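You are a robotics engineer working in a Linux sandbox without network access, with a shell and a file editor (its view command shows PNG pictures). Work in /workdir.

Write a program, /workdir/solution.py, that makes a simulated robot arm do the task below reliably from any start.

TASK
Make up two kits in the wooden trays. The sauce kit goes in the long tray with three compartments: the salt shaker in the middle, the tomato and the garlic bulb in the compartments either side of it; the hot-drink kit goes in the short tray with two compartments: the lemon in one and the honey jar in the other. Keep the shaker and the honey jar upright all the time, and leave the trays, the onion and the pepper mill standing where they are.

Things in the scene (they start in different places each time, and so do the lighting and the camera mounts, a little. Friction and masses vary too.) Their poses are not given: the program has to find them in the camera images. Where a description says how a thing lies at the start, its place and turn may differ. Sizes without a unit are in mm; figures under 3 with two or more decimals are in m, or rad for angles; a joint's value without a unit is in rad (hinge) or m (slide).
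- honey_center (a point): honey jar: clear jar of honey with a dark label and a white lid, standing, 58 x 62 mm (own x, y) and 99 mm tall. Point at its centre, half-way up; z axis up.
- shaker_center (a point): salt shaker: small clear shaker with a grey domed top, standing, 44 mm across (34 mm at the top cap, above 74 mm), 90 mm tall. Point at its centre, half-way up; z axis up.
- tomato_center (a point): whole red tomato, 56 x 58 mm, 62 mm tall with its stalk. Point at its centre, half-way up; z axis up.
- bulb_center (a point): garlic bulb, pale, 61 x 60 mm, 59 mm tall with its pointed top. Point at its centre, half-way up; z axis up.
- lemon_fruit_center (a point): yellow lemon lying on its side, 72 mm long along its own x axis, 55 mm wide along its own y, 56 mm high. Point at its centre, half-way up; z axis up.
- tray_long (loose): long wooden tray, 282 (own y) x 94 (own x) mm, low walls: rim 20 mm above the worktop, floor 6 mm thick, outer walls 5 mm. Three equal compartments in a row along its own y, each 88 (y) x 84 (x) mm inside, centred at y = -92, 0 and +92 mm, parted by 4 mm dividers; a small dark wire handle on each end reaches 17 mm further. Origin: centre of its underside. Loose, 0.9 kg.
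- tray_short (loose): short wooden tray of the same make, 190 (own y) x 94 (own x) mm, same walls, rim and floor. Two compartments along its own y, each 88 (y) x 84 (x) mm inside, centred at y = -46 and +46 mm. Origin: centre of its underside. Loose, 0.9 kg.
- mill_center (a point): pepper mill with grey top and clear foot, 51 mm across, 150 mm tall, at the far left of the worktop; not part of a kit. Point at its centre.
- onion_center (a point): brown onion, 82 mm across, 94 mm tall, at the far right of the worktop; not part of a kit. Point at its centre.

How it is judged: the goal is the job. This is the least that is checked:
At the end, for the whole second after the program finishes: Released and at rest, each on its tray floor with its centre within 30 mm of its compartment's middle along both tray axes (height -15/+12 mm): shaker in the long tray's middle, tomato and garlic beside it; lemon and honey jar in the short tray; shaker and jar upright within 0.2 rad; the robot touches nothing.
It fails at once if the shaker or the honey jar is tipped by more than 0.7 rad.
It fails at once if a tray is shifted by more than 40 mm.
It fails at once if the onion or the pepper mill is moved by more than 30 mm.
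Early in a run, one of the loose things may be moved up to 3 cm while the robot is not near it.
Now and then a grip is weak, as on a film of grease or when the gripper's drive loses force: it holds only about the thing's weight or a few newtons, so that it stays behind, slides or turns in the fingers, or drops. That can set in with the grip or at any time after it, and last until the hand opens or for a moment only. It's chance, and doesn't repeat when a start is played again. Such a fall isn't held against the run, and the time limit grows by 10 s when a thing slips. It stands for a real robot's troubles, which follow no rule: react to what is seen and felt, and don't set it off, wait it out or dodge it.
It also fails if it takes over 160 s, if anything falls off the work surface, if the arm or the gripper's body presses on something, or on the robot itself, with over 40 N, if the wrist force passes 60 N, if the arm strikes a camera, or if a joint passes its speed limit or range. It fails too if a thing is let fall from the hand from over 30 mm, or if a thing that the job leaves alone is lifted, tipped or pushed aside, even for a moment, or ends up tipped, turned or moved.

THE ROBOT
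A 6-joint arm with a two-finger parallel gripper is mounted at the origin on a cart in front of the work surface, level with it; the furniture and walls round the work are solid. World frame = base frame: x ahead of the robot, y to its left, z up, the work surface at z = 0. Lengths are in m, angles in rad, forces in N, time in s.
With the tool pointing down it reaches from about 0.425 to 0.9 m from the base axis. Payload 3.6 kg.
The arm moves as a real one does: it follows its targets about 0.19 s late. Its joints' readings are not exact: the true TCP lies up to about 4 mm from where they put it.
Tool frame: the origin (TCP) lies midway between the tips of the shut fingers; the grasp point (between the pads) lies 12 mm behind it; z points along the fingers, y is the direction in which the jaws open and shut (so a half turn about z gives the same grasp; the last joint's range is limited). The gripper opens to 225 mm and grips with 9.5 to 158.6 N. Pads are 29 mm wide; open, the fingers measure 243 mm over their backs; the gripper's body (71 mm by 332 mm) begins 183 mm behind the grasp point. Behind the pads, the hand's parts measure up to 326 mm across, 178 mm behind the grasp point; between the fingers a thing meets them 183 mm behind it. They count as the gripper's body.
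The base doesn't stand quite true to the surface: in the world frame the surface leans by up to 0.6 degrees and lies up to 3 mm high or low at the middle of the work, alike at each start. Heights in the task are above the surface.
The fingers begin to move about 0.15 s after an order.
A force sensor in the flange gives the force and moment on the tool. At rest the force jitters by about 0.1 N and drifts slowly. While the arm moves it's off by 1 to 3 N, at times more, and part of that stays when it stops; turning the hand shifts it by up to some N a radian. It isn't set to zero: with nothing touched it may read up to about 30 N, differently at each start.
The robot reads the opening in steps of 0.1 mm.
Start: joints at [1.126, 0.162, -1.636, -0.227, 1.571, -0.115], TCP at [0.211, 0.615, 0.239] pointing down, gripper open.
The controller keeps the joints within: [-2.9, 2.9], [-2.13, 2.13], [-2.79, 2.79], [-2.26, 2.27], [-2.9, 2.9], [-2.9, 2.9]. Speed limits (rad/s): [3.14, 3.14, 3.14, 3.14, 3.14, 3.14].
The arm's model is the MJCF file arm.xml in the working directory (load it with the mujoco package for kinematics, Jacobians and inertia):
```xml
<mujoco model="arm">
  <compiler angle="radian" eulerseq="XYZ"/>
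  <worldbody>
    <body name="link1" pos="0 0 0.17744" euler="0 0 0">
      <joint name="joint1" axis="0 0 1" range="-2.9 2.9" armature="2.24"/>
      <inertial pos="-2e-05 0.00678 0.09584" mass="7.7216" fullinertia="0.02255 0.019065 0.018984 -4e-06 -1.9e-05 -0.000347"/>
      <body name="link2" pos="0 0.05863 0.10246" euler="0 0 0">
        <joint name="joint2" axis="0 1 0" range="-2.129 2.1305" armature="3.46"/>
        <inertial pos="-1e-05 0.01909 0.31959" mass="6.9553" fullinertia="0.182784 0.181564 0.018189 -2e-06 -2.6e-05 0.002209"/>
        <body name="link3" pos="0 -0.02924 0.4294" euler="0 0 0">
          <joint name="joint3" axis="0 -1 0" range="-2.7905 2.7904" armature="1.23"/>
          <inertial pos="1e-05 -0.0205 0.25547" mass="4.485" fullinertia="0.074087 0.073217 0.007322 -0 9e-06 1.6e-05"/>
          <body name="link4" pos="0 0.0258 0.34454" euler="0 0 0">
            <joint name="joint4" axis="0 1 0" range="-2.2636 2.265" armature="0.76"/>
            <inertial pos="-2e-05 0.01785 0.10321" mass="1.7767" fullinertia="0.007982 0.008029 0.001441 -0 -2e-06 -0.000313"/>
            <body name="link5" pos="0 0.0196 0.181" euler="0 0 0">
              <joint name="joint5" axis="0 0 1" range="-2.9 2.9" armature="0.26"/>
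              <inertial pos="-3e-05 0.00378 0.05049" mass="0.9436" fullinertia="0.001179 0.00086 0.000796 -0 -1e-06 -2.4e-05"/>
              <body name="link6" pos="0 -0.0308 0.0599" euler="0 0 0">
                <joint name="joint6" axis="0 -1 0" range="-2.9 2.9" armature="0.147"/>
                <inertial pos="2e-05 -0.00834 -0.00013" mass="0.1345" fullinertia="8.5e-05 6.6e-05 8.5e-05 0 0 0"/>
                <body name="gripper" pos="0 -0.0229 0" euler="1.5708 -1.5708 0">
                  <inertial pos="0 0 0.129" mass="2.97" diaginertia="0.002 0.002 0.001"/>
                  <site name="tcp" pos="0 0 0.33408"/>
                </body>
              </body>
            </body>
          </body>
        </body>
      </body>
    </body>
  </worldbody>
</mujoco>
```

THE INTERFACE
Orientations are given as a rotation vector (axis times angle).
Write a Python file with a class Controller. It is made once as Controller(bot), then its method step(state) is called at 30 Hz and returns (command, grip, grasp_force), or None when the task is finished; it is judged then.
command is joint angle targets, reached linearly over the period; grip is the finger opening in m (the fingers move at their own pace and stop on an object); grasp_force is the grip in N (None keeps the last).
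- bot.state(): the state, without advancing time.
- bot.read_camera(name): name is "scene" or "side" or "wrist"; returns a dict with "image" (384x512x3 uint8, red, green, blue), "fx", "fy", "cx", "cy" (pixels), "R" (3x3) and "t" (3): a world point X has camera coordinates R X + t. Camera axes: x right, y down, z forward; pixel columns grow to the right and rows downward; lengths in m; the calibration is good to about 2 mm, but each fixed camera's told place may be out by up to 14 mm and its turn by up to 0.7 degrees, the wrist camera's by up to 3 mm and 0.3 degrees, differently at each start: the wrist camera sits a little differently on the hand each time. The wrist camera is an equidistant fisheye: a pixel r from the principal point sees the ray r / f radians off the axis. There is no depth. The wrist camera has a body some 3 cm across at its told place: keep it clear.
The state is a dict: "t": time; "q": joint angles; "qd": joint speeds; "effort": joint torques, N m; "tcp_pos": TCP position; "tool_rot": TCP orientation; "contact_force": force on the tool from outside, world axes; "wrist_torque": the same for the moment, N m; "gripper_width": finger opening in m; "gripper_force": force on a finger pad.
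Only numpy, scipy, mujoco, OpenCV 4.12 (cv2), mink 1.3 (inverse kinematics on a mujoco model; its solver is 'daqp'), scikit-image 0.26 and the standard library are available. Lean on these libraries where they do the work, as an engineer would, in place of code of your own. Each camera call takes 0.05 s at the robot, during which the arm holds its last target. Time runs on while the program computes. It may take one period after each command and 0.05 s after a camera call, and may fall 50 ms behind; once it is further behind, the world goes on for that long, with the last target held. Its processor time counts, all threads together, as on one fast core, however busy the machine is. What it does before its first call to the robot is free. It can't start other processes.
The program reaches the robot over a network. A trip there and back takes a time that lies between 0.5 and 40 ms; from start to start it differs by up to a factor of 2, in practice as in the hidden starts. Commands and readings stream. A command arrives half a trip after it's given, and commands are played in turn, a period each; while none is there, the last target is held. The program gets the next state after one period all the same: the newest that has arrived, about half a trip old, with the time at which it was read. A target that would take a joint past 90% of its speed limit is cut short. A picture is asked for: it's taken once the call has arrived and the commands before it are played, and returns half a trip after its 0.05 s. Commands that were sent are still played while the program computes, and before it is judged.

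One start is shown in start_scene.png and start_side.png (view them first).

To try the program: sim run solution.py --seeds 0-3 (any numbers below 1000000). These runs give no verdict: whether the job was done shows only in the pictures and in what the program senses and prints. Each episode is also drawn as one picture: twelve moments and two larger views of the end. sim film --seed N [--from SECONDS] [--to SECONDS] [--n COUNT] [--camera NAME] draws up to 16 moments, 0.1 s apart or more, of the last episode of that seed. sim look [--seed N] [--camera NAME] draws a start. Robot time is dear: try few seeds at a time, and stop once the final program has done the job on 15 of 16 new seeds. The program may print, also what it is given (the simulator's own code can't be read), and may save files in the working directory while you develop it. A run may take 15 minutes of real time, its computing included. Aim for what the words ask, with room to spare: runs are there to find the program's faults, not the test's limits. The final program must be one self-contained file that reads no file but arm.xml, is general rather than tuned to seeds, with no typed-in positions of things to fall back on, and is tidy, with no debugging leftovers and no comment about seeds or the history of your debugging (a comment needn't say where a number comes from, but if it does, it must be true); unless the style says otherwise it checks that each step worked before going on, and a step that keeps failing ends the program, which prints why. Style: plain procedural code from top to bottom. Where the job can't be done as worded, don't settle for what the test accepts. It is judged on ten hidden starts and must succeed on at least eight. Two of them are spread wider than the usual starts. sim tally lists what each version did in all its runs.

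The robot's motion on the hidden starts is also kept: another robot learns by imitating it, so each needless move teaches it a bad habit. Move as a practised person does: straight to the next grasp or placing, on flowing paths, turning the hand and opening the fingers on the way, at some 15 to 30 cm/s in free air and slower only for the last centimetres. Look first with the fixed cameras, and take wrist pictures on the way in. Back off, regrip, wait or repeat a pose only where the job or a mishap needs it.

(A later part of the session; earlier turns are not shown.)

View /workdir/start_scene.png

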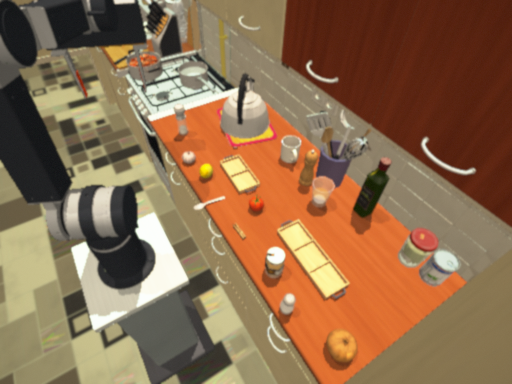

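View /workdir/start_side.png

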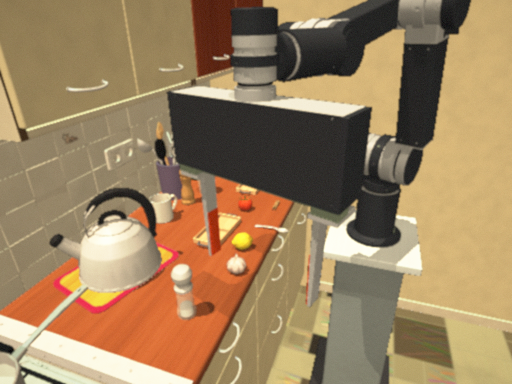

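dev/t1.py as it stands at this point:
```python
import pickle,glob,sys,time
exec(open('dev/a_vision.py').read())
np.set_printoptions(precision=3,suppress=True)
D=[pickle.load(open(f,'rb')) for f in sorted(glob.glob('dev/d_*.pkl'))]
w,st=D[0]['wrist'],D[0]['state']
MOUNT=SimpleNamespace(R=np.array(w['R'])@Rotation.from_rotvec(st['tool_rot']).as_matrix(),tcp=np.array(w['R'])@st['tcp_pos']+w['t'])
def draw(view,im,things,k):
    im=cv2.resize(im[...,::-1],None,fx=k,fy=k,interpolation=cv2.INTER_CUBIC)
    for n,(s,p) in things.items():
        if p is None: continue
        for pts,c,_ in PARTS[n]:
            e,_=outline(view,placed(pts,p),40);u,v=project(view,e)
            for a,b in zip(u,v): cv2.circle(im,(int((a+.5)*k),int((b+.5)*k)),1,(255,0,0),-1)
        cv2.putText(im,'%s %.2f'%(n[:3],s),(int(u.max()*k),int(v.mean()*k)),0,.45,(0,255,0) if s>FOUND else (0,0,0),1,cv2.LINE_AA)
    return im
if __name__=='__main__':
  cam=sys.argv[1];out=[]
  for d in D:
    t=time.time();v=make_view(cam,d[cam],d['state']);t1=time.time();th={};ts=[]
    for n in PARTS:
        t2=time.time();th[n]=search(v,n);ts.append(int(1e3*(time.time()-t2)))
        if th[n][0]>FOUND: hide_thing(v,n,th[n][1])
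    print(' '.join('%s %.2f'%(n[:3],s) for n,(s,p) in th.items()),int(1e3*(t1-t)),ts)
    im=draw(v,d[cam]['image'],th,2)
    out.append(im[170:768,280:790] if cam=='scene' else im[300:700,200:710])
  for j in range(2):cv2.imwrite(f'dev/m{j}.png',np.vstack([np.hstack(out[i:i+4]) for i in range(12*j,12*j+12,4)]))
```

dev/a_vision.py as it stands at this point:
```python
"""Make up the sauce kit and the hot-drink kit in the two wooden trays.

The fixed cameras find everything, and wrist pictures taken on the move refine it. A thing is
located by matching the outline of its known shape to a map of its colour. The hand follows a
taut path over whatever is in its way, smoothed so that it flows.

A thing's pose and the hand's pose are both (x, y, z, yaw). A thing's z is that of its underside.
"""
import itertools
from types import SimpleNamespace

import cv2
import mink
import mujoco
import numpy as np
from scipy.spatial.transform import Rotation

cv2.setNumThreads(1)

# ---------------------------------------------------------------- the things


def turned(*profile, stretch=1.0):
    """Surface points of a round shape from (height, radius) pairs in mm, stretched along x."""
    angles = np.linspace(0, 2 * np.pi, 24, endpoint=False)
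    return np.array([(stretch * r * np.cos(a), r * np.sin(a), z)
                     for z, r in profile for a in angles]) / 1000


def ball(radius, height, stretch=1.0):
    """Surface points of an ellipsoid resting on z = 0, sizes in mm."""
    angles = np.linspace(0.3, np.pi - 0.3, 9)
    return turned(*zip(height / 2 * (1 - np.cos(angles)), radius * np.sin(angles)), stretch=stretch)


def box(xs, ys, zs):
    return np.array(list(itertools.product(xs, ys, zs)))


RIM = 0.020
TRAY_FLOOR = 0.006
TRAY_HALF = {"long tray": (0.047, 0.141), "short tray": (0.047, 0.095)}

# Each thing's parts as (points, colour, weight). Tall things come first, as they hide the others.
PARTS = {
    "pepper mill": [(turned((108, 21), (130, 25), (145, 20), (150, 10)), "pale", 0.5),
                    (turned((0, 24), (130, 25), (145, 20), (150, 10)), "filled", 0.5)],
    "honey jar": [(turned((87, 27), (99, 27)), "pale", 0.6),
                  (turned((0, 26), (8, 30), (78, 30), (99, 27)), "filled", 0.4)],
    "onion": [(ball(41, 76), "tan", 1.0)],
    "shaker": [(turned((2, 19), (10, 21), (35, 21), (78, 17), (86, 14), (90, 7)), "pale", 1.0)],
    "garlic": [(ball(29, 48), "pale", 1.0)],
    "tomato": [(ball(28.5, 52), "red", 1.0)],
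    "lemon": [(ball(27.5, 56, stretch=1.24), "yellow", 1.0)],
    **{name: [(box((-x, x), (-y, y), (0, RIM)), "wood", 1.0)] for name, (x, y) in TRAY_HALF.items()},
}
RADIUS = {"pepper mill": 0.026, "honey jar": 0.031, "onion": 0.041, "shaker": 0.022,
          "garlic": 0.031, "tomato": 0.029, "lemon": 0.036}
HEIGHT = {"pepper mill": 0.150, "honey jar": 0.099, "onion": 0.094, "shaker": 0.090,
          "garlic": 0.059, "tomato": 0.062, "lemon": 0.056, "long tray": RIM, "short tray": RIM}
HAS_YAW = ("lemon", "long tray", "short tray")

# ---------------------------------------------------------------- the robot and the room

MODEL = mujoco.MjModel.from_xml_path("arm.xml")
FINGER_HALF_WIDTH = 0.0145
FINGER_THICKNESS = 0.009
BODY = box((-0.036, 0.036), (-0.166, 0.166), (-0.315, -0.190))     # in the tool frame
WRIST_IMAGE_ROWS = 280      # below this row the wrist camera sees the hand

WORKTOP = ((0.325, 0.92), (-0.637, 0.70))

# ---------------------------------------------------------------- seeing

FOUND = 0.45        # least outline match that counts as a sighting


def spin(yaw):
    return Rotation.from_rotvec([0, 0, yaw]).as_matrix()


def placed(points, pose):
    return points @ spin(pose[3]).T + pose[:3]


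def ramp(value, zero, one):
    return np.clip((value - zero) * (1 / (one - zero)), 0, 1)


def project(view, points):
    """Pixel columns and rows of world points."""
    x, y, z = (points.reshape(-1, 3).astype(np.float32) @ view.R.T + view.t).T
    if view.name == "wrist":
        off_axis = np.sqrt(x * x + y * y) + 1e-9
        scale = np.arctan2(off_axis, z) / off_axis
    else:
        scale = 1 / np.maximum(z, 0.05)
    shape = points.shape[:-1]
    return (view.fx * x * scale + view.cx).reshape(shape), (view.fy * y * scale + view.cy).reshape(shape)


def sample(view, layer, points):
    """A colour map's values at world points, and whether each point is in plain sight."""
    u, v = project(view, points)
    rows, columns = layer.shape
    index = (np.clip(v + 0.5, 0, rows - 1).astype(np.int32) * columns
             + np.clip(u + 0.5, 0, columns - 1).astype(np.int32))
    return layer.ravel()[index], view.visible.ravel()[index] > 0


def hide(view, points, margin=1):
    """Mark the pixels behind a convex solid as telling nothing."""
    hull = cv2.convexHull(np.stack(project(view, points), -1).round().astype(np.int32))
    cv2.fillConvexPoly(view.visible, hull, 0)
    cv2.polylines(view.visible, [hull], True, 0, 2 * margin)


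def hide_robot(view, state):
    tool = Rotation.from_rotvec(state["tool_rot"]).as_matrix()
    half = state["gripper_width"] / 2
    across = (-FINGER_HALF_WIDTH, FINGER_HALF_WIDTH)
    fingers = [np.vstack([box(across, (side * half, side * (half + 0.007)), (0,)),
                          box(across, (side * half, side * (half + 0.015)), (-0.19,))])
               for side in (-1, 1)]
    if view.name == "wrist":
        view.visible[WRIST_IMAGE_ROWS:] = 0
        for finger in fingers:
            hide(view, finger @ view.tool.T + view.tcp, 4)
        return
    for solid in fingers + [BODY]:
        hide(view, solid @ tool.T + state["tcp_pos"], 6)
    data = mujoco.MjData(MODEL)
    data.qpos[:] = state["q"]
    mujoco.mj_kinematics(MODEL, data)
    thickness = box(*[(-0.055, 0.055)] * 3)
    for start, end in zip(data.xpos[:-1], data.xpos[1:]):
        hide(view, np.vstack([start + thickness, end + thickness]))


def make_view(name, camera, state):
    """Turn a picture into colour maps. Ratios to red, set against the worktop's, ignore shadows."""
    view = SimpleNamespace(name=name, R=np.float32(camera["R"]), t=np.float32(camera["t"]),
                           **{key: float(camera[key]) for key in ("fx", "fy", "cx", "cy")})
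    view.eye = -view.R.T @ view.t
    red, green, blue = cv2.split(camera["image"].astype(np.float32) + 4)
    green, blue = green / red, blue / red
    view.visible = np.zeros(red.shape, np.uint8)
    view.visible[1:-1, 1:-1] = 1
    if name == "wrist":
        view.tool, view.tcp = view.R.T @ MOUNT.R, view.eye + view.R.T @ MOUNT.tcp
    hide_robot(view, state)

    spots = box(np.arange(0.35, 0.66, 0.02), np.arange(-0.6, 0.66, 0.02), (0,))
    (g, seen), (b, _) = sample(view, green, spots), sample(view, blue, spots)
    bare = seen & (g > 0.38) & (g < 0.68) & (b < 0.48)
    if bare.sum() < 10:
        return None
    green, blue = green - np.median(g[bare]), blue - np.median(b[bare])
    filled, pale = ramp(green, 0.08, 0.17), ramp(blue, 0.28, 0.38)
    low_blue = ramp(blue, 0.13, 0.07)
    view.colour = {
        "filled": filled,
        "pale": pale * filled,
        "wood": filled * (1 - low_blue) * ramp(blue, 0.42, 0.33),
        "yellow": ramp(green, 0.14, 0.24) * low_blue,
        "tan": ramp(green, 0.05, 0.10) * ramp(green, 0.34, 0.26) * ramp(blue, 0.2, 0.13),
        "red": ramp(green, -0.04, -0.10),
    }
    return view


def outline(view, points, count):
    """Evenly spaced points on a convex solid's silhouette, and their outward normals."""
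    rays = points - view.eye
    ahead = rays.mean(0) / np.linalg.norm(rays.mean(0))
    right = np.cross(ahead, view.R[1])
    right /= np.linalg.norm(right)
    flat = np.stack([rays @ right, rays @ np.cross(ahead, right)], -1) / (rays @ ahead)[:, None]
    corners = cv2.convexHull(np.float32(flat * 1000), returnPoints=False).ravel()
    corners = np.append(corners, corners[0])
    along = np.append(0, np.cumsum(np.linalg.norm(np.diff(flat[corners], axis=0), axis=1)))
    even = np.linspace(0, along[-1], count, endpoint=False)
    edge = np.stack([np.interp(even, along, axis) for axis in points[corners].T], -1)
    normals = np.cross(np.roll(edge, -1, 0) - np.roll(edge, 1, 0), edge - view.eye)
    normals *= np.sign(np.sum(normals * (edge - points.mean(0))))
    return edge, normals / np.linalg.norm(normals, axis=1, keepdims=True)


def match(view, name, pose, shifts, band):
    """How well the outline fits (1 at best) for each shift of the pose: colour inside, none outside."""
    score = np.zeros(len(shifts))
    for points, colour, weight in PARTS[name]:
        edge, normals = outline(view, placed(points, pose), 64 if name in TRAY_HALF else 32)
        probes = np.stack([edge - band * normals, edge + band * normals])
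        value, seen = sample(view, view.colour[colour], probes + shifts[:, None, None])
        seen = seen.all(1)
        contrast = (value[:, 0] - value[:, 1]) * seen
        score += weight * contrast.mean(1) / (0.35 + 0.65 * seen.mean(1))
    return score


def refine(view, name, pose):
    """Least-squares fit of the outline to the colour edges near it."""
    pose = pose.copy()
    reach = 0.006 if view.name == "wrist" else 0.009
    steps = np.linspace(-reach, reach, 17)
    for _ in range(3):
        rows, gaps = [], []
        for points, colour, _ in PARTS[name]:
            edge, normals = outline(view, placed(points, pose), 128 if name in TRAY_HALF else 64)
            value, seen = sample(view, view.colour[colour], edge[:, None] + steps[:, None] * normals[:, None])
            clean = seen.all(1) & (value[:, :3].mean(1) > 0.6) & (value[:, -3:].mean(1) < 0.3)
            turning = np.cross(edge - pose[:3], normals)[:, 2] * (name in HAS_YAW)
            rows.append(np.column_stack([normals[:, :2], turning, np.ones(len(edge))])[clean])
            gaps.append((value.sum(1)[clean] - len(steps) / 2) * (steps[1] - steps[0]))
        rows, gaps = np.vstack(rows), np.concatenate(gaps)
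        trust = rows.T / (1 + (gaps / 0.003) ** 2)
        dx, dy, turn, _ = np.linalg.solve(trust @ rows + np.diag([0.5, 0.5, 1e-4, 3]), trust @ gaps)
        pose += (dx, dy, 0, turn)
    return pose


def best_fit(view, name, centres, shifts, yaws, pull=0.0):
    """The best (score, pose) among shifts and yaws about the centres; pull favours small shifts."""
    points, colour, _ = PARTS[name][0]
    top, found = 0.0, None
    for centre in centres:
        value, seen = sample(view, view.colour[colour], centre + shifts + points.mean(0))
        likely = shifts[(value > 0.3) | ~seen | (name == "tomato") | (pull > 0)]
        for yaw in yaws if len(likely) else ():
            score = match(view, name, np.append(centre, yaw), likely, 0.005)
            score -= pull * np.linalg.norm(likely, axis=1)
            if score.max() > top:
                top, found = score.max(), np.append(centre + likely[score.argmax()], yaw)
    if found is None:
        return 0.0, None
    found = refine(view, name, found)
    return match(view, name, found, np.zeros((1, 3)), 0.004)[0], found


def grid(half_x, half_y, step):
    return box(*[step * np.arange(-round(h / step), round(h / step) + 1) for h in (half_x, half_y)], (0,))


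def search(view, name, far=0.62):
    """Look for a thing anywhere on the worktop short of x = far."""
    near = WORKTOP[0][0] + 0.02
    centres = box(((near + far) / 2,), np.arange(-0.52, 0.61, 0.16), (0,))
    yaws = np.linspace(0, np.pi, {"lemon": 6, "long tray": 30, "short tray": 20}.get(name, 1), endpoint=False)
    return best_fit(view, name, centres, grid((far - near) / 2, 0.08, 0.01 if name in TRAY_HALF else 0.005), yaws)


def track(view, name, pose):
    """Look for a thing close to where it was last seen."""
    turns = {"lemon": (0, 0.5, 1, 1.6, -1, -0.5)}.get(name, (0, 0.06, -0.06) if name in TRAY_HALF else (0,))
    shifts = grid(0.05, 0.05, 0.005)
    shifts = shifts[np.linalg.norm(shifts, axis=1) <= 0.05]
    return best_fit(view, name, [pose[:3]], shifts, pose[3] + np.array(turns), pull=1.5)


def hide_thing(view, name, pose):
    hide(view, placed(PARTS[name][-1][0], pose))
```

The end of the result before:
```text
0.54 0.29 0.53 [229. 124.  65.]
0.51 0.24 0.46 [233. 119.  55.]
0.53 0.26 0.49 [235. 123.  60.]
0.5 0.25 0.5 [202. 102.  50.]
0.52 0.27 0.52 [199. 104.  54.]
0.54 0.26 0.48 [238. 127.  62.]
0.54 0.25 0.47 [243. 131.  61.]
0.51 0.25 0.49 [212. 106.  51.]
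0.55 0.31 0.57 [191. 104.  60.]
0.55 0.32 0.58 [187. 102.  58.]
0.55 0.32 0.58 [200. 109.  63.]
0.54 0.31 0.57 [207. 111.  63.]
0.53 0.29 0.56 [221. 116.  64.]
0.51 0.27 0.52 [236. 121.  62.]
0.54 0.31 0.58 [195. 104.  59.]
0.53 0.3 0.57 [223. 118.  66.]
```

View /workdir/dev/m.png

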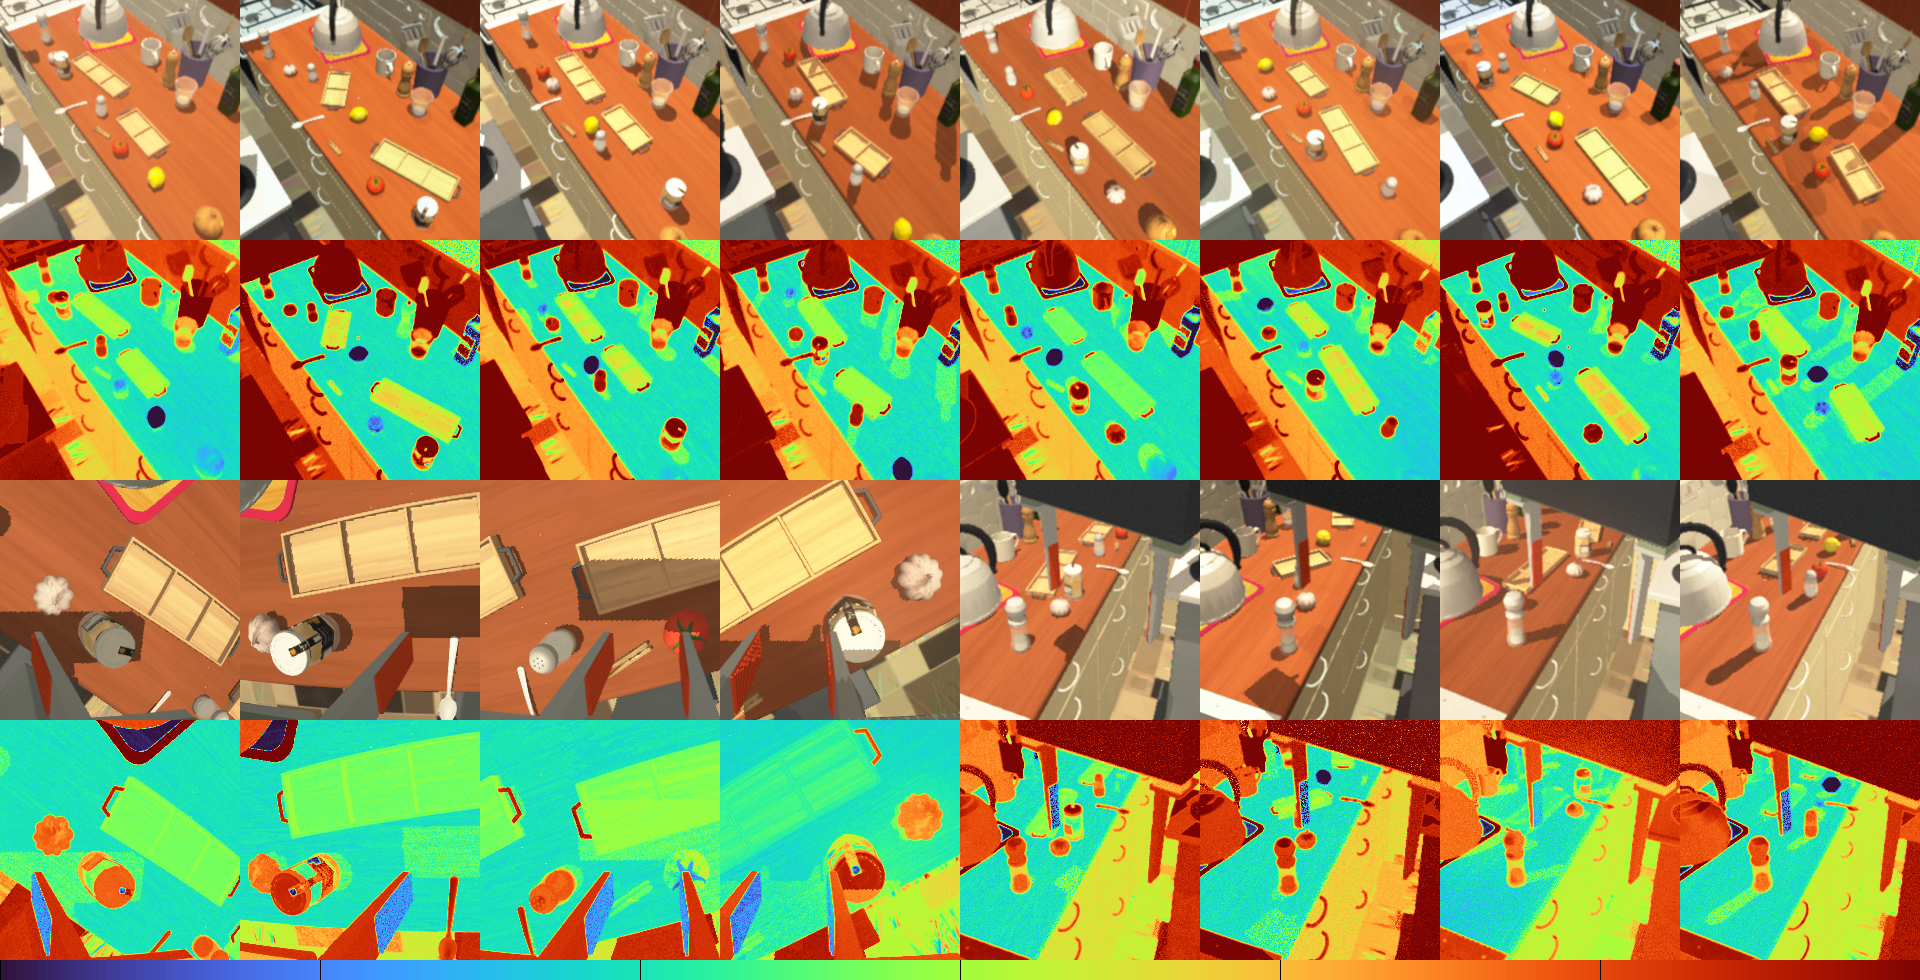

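```bash
cd /workdir; python - <<'E'
s=open('dev/a_vision.py').read()
a=s.index('    red, green, blue = cv2.split');b=s.index('def outline(')
s=s[:a]+'''    red, green, blue = cv2.split(camera["image"].astype(np.float32) + 4)
    green, blue = green / red, blue / green
    view.visible = np.zeros(red.shape, np.uint8)
    view.visible[1:-1, 1:-1] = 1
    if name == "wrist":
        view.tool, view.tcp = view.R.T @ MOUNT.R, view.eye + view.R.T @ MOUNT.tcp
    hide_robot(view, state)

    spots, seen = sample(view, green, box(np.arange(0.35, 0.66, 0.02), np.arange(-0.6, 0.66, 0.02), (0,)))
    worktop = spots[seen & (spots > 0.38) & (spots < 0.68)]
    green -= np.median(worktop) if len(worktop) > 10 else 0.53
    filled, pale, yellow = ramp(green, 0.08, 0.17), ramp(blue, 0.69, 0.77), ramp(blue, 0.50, 0.42)
    view.colour = {
        "bare": ramp(np.abs(green), 0.08, 0.04),
        "filled": filled * (1 - yellow),
        "pale": filled * pale,
        "wood": filled * (1 - pale - yellow),
        "yellow": ramp(green, 0.14, 0.24) * yellow,
        "tan": ramp(green, 0.05, 0.10) * ramp(green, 0.34, 0.26) * ramp(blue, 0.66, 0.58),
        "red": ramp(green, -0.04, -0.10),
    }
    return view


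'''+s[b:]
a=s.index('def match(');b=s.index('def refine(')
s=s[:a]+'''def match(view, name, pose, shifts, band):
    """How well the outline fits (1 at best) for each shift of the pose.

    Its colour should lie just inside the outline and not outside, with no bare worktop inside.
    """
    score = np.zeros(len(shifts))
    for points, colour, weight in PARTS[name]:
        edge, normals = outline(view, placed(points, pose), 64 if name in TRAY_HALF else 32)
        index = pixels(view, np.stack([edge - band * normals, edge + band * normals]) + shifts[:, None, None])
        value, seen = view.colour[colour].take(index), view.visible.take(index).all(1)
        contrast = value[:, 0] - value[:, 1] - 0.7 * view.colour["bare"].take(index[:, 0])
        score += weight * (contrast * seen).mean(1) / (0.35 + 0.65 * seen.mean(1))
    return score


'''+s[b:]
a=s.index('def sample(');b=s.index('def hide(')
s=s[:a]+'''def pixels(view, points):
    """Flat image indices of world points; those out of the picture land on its border."""
    u, v = project(view, points)
    rows, columns = view.visible.shape
    return (np.clip(v + 0.5, 0, rows - 1).astype(np.int32) * columns
            + np.clip(u + 0.5, 0, columns - 1).astype(np.int32))


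def sample(view, layer, points):
    """A colour map's values at world points, and whether each point is in plain sight."""
    index = pixels(view, points)
    return layer.take(index), view.visible.take(index) > 0


'''+s[b:]
a=s.index('    for centre in centres:');b=s.index('    if found is None:')
s=s[:a]+'''    inner = 0.4 * points.mean(0) + 0.6 * points[np.linspace(0, len(points) - 1, 8).astype(int)]
    for centre, yaw in itertools.product(centres, yaws):
        pose = np.append(centre, yaw)
        value, seen = sample(view, view.colour[colour], placed(inner, pose) + shifts[:, None])
        likely = shifts[(value * seen).sum(1) > np.maximum(0.55 * seen.sum(1), 1)]
        if len(likely):
            score = match(view, name, pose, likely, 0.005) - pull * np.linalg.norm(likely, axis=1)
            if score.max() > top:
                top, found = score.max(), np.append(centre + likely[score.argmax()], yaw)
'''+s[b:]
s=s.replace('''    "pepper mill": [(turned((108, 21), (130, 25), (145, 20), (150, 10)), "pale", 0.5),
                    (turned((0, 24), (130, 25), (145, 20), (150, 10)), "filled", 0.5)],''','''    "pepper mill": [(turned((92, 22), (130, 24), (145, 20), (150, 10)), "pale", 0.6),
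                    (turned((2, 22), (30, 20)), "pale", 0.4)],''')
s=s.replace('''"pale", 0.6),
                  (turned((0, 26), (8, 30), (78, 30), (99, 27)), "filled", 0.4)],''','''"pale", 0.5),
                  (turned((2, 26), (10, 29), (78, 30), (99, 27)), "filled", 0.5)],''')
s=s.replace('''[(ball(29, 48), "pale", 1.0)]''','''[(ball(29, 48), "pale", 0.5), (ball(29, 48), "filled", 0.5)]''')
s=s.replace('''    centres = box(((near + far) / 2,), np.arange(-0.52, 0.61, 0.16), (0,))
''','''    ys = (0.52, 0.6) if name == "pepper mill" else np.arange(-0.52, 0.61, 0.16)      # the mill is far left
    centres = box(((near + far) / 2,), ys, (0,))
''')
s=s[:s.index('def hide_thing')]+'''def account_for(view, name, pose):
    """Take a located thing out of the picture, so that nothing else is matched to it."""
    solid = placed(np.vstack([points for points, _, _ in PARTS[name]]), pose)
    if name in TRAY_HALF:
        inside = cv2.fillConvexPoly(np.zeros_like(view.colour["wood"]), silhouette(view, solid), 1)
        view.colour["filled"] -= cv2.dilate(inside, None, iterations=2) * view.colour["wood"]
    else:
        hide(view, solid)


def find_things(view, names, far=0.62):
    """Search a picture for the named things. Look-alikes go to whichever fits best."""
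    found = {}
    for group in (["long tray"], ["short tray"], [name for name in PARTS if name not in TRAY_HALF]):
        fits = {name: search(view, name, far) for name in group if name in names}
        while fits:
            name = max(fits, key=lambda n: fits[n][0])
            score, pose = fits.pop(name)
            if score < FOUND:
                break
            found[name] = score, pose
            account_for(view, name, pose)
            for other, (before, there) in fits.items():
                if before >= FOUND and np.linalg.norm(there[:2] - pose[:2]) < 0.25:
                    now = match(view, other, there, np.zeros((1, 3)), 0.004)[0]
                    fits[other] = search(view, other, far) if now < before - 0.1 else (now, there)
    return found
'''
s=s.replace('''def hide(view, points, margin=1):
    """Mark the pixels behind a convex solid as telling nothing."""
    hull = cv2.convexHull(np.stack(project(view, points), -1).round().astype(np.int32))
''','''def silhouette(view, points):
    return cv2.convexHull(np.stack(project(view, points), -1).round().astype(np.int32))


def hide(view, points, margin=1):
    """Mark the pixels behind a convex solid as telling nothing."""
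    hull = silhouette(view, points)
''')
open('dev/a_vision.py','w').write(s)
s=open('dev/t1.py').read()
a=s.index("    for n in PARTS:\n");b=s.index("    im=draw")
s=s[:a]+'''    th=find_things(v,PARTS)
    print(' '.join('%s %.2f'%(n[:3],th.get(n,[0])[0]) for n in PARTS),int(1e3*(t1-t)),int(1e3*(time.time()-t1)))
'''+s[b:]
open('dev/t1.py','w').write(s)
E
OMP_NUM_THREADS=1 python dev/t1.py side; cp dev/m0.png dev/b.png; OMP_NUM_THREADS=1 python dev/t1.py scene
```

View /workdir/dev/m0.png

View /workdir/dev/b.png

```text
pep 0.82 hon 0.84 oni 0.00 sha 0.92 gar 0.96 tom 0.65 lem 0.00 lon 0.51 sho 0.46 25 559
pep 0.84 hon 0.00 oni 0.00 sha 0.94 gar 0.00 tom 0.68 lem 0.76 lon 0.00 sho 0.56 19 610
pep 0.00 hon 0.68 oni 0.00 sha 0.85 gar 0.58 tom 0.00 lem 0.91 lon 0.00 sho 0.68 12 553
pep 0.82 hon 0.00 oni 0.00 sha 0.00 gar 0.90 tom 0.00 lem 1.00 lon 0.00 sho 0.78 13 507
pep 0.82 hon 0.00 oni 0.00 sha 0.00 gar 0.94 tom 0.56 lem 0.76 lon 0.52 sho 0.59 12 575
pep 0.80 hon 0.00 oni 0.00 sha 0.00 gar 0.86 tom 0.69 lem 0.82 lon 0.68 sho 0.69 12 596
pep 0.80 hon 0.00 oni 0.00 sha 0.83 gar 0.93 tom 0.00 lem 0.00 lon 0.69 sho 0.59 12 498
pep 0.86 hon 0.00 oni 0.00 sha 0.00 gar 0.97 tom 0.62 lem 1.00 lon 0.00 sho 0.68 11 596
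pep 0.82 hon 0.00 oni 0.00 sha 0.77 gar 0.58 tom 0.53 lem 0.00 lon 0.00 sho 0.60 13 568
pep 0.79 hon 0.54 oni 0.00 sha 0.50 gar 0.00 tom 0.64 lem 0.95 lon 0.49 sho 0.51 14 688
pep 0.78 hon 0.68 oni 0.00 sha 0.00 gar 0.97 tom 0.54 lem 0.00 lon 0.00 sho 0.45 9 638
pep 0.78 hon 0.59 oni 0.00 sha 0.00 gar 0.96 tom 0.00 lem 0.00 lon 0.63 sho 0.54 14 568
pep 0.88 hon 0.00 oni 0.00 sha 0.86 gar 0.00 tom 0.50 lem 0.99 lon 0.00 sho 0.64 10 466
pep 0.85 hon 0.00 oni 0.00 sha 0.93 gar 0.50 tom 0.71 lem 0.00 lon 0.00 sho 0.72 14 617
pep 0.72 hon 0.73 oni 0.00 sha 0.76 gar 0.00 tom 0.71 lem 0.49 lon 0.00 sho 0.50 9 621
pep 0.89 hon 0.00 oni 0.00 sha 0.00 gar 0.87 tom 0.81 lem 0.91 lon 0.45 sho 0.58 14 508
pep 0.74 hon 0.00 oni 0.00 sha 0.00 gar 0.97 tom 0.50 lem 0.71 lon 0.65 sho 0.60 10 504
pep 0.82 hon 0.82 oni 0.00 sha 0.80 gar 0.00 tom 0.00 lem 0.00 lon 0.64 sho 0.66 14 634
pep 0.84 hon 0.94 oni 0.00 sha 0.00 gar 0.93 tom 0.00 lem 0.97 lon 0.00 sho 0.53 9 462
pep 0.82 hon 0.00 oni 0.00 sha 0.94 gar 0.00 tom 0.55 lem 0.78 lon 0.00 sho 0.59 14 518
pep 0.84 hon 0.00 oni 0.00 sha 0.82 gar 0.91 tom 0.54 lem 0.99 lon 0.00 sho 0.53 9 512
pep 0.83 hon 0.86 oni 0.00 sha 0.81 gar 0.64 tom 0.00 lem 0.99 lon 0.00 sho 0.47 14 699
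pep 0.83 hon 0.00 oni 0.00 sha 0.00 gar 0.92 tom 0.69 lem 0.00 lon 0.00 sho 0.60 9 535
pep 0.80 hon 0.00 oni 0.00 sha 0.76 gar 0.87 tom 0.00 lem 0.76 lon 0.00 sho 0.62 14 526
pep 0.83 hon 0.64 oni 0.00 sha 0.72 gar 0.00 tom 0.00 lem 0.73 lon 0.00 sho 0.00 9 472
pep 0.75 hon 0.00 oni 0.00 sha 0.99 gar 0.98 tom 0.00 lem 0.00 lon 0.61 sho 0.00 14 507
pep 0.48 hon 0.00 oni 0.99 sha 0.93 gar 0.55 tom 0.77 lem 1.00 lon 0.83 sho 0.96 15 683
pep 0.52 hon 0.89 oni 0.96 sha 0.95 gar 1.00 tom 0.71 lem 0.99 lon 0.98 sho 0.89 13 803
pep 0.46 hon 0.91 oni 1.00 sha 0.89 gar 1.00 tom 0.88 lem 0.99 lon 0.99 sho 0.84 10 662
pep 0.51 hon 0.90 oni 0.99 sha 0.88 gar 0.98 tom 0.89 lem 0.99 lon 0.98 sho 0.85 12 618
pep 0.53 hon 0.80 oni 0.87 sha 0.97 gar 0.98 tom 0.60 lem 0.97 lon 0.94 sho 0.92 11 597
pep 0.50 hon 0.90 oni 1.00 sha 0.94 gar 0.96 tom 0.67 lem 1.00 lon 0.95 sho 0.97 12 623
pep 0.54 hon 0.74 oni 0.96 sha 0.92 gar 0.98 tom 0.53 lem 0.99 lon 0.91 sho 0.97 11 649
pep 0.56 hon 0.91 oni 1.00 sha 1.00 gar 0.98 tom 0.77 lem 1.00 lon 0.98 sho 0.83 13 667
pep 0.00 hon 0.69 oni 0.95 sha 0.89 gar 1.00 tom 0.74 lem 0.97 lon 0.99 sho 0.84 12 630
pep 0.53 hon 0.83 oni 1.00 sha 0.95 gar 1.00 tom 0.52 lem 1.00 lon 0.98 sho 0.95 12 634
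pep 0.00 hon 0.71 oni 0.98 sha 0.99 gar 0.98 tom 0.52 lem 1.00 lon 0.92 sho 0.94 12 635
pep 0.57 hon 0.88 oni 1.00 sha 0.98 gar 1.00 tom 0.79 lem 1.00 lon 0.74 sho 0.66 12 656
pep 0.45 hon 0.89 oni 1.00 sha 0.93 gar 1.00 tom 0.71 lem 0.88 lon 0.98 sho 0.82 9 599
pep 0.00 hon 0.65 oni 1.00 sha 0.91 gar 1.00 tom 0.74 lem 1.00 lon 0.99 sho 0.83 11 559
pep 0.00 hon 0.76 oni 0.98 sha 0.94 gar 1.00 tom 0.65 lem 0.99 lon 0.95 sho 0.90 9 567
pep 0.48 hon 0.92 oni 0.94 sha 0.88 gar 0.98 tom 0.79 lem 0.99 lon 0.99 sho 0.84 12 582
pep 0.46 hon 0.75 oni 0.98 sha 1.00 gar 0.99 tom 0.69 lem 1.00 lon 0.98 sho 0.95 9 558
pep 0.00 hon 0.70 oni 0.91 sha 0.89 gar 1.00 tom 0.86 lem 1.00 lon 1.00 sho 0.89 12 591
pep 0.52 hon 0.70 oni 0.93 sha 0.97 gar 0.77 tom 0.77 lem 0.98 lon 1.00 sho 0.94 9 582
pep 0.46 hon 0.59 oni 0.89 sha 0.97 gar 0.95 tom 0.57 lem 1.00 lon 0.92 sho 0.82 12 569
pep 0.46 hon 0.73 oni 0.98 sha 0.99 gar 0.97 tom 0.60 lem 0.95 lon 0.92 sho 0.90 9 561
pep 0.53 hon 0.72 oni 1.00 sha 0.97 gar 1.00 tom 0.67 lem 1.00 lon 0.99 sho 0.83 12 591
pep 0.54 hon 0.86 oni 0.69 sha 0.96 gar 1.00 tom 0.73 lem 0.96 lon 0.94 sho 0.79 9 580
pep 0.52 hon 0.86 oni 0.96 sha 0.98 gar 0.98 tom 0.83 lem 0.93 lon 0.98 sho 0.88 12 613
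pep 0.52 hon 0.92 oni 0.98 sha 0.82 gar 0.99 tom 0.52 lem 1.00 lon 1.00 sho 0.96 10 549
pep 0.47 hon 0.76 oni 1.00 sha 0.99 gar 0.88 tom 0.71 lem 0.99 lon 0.85 sho 0.97 12 585
```

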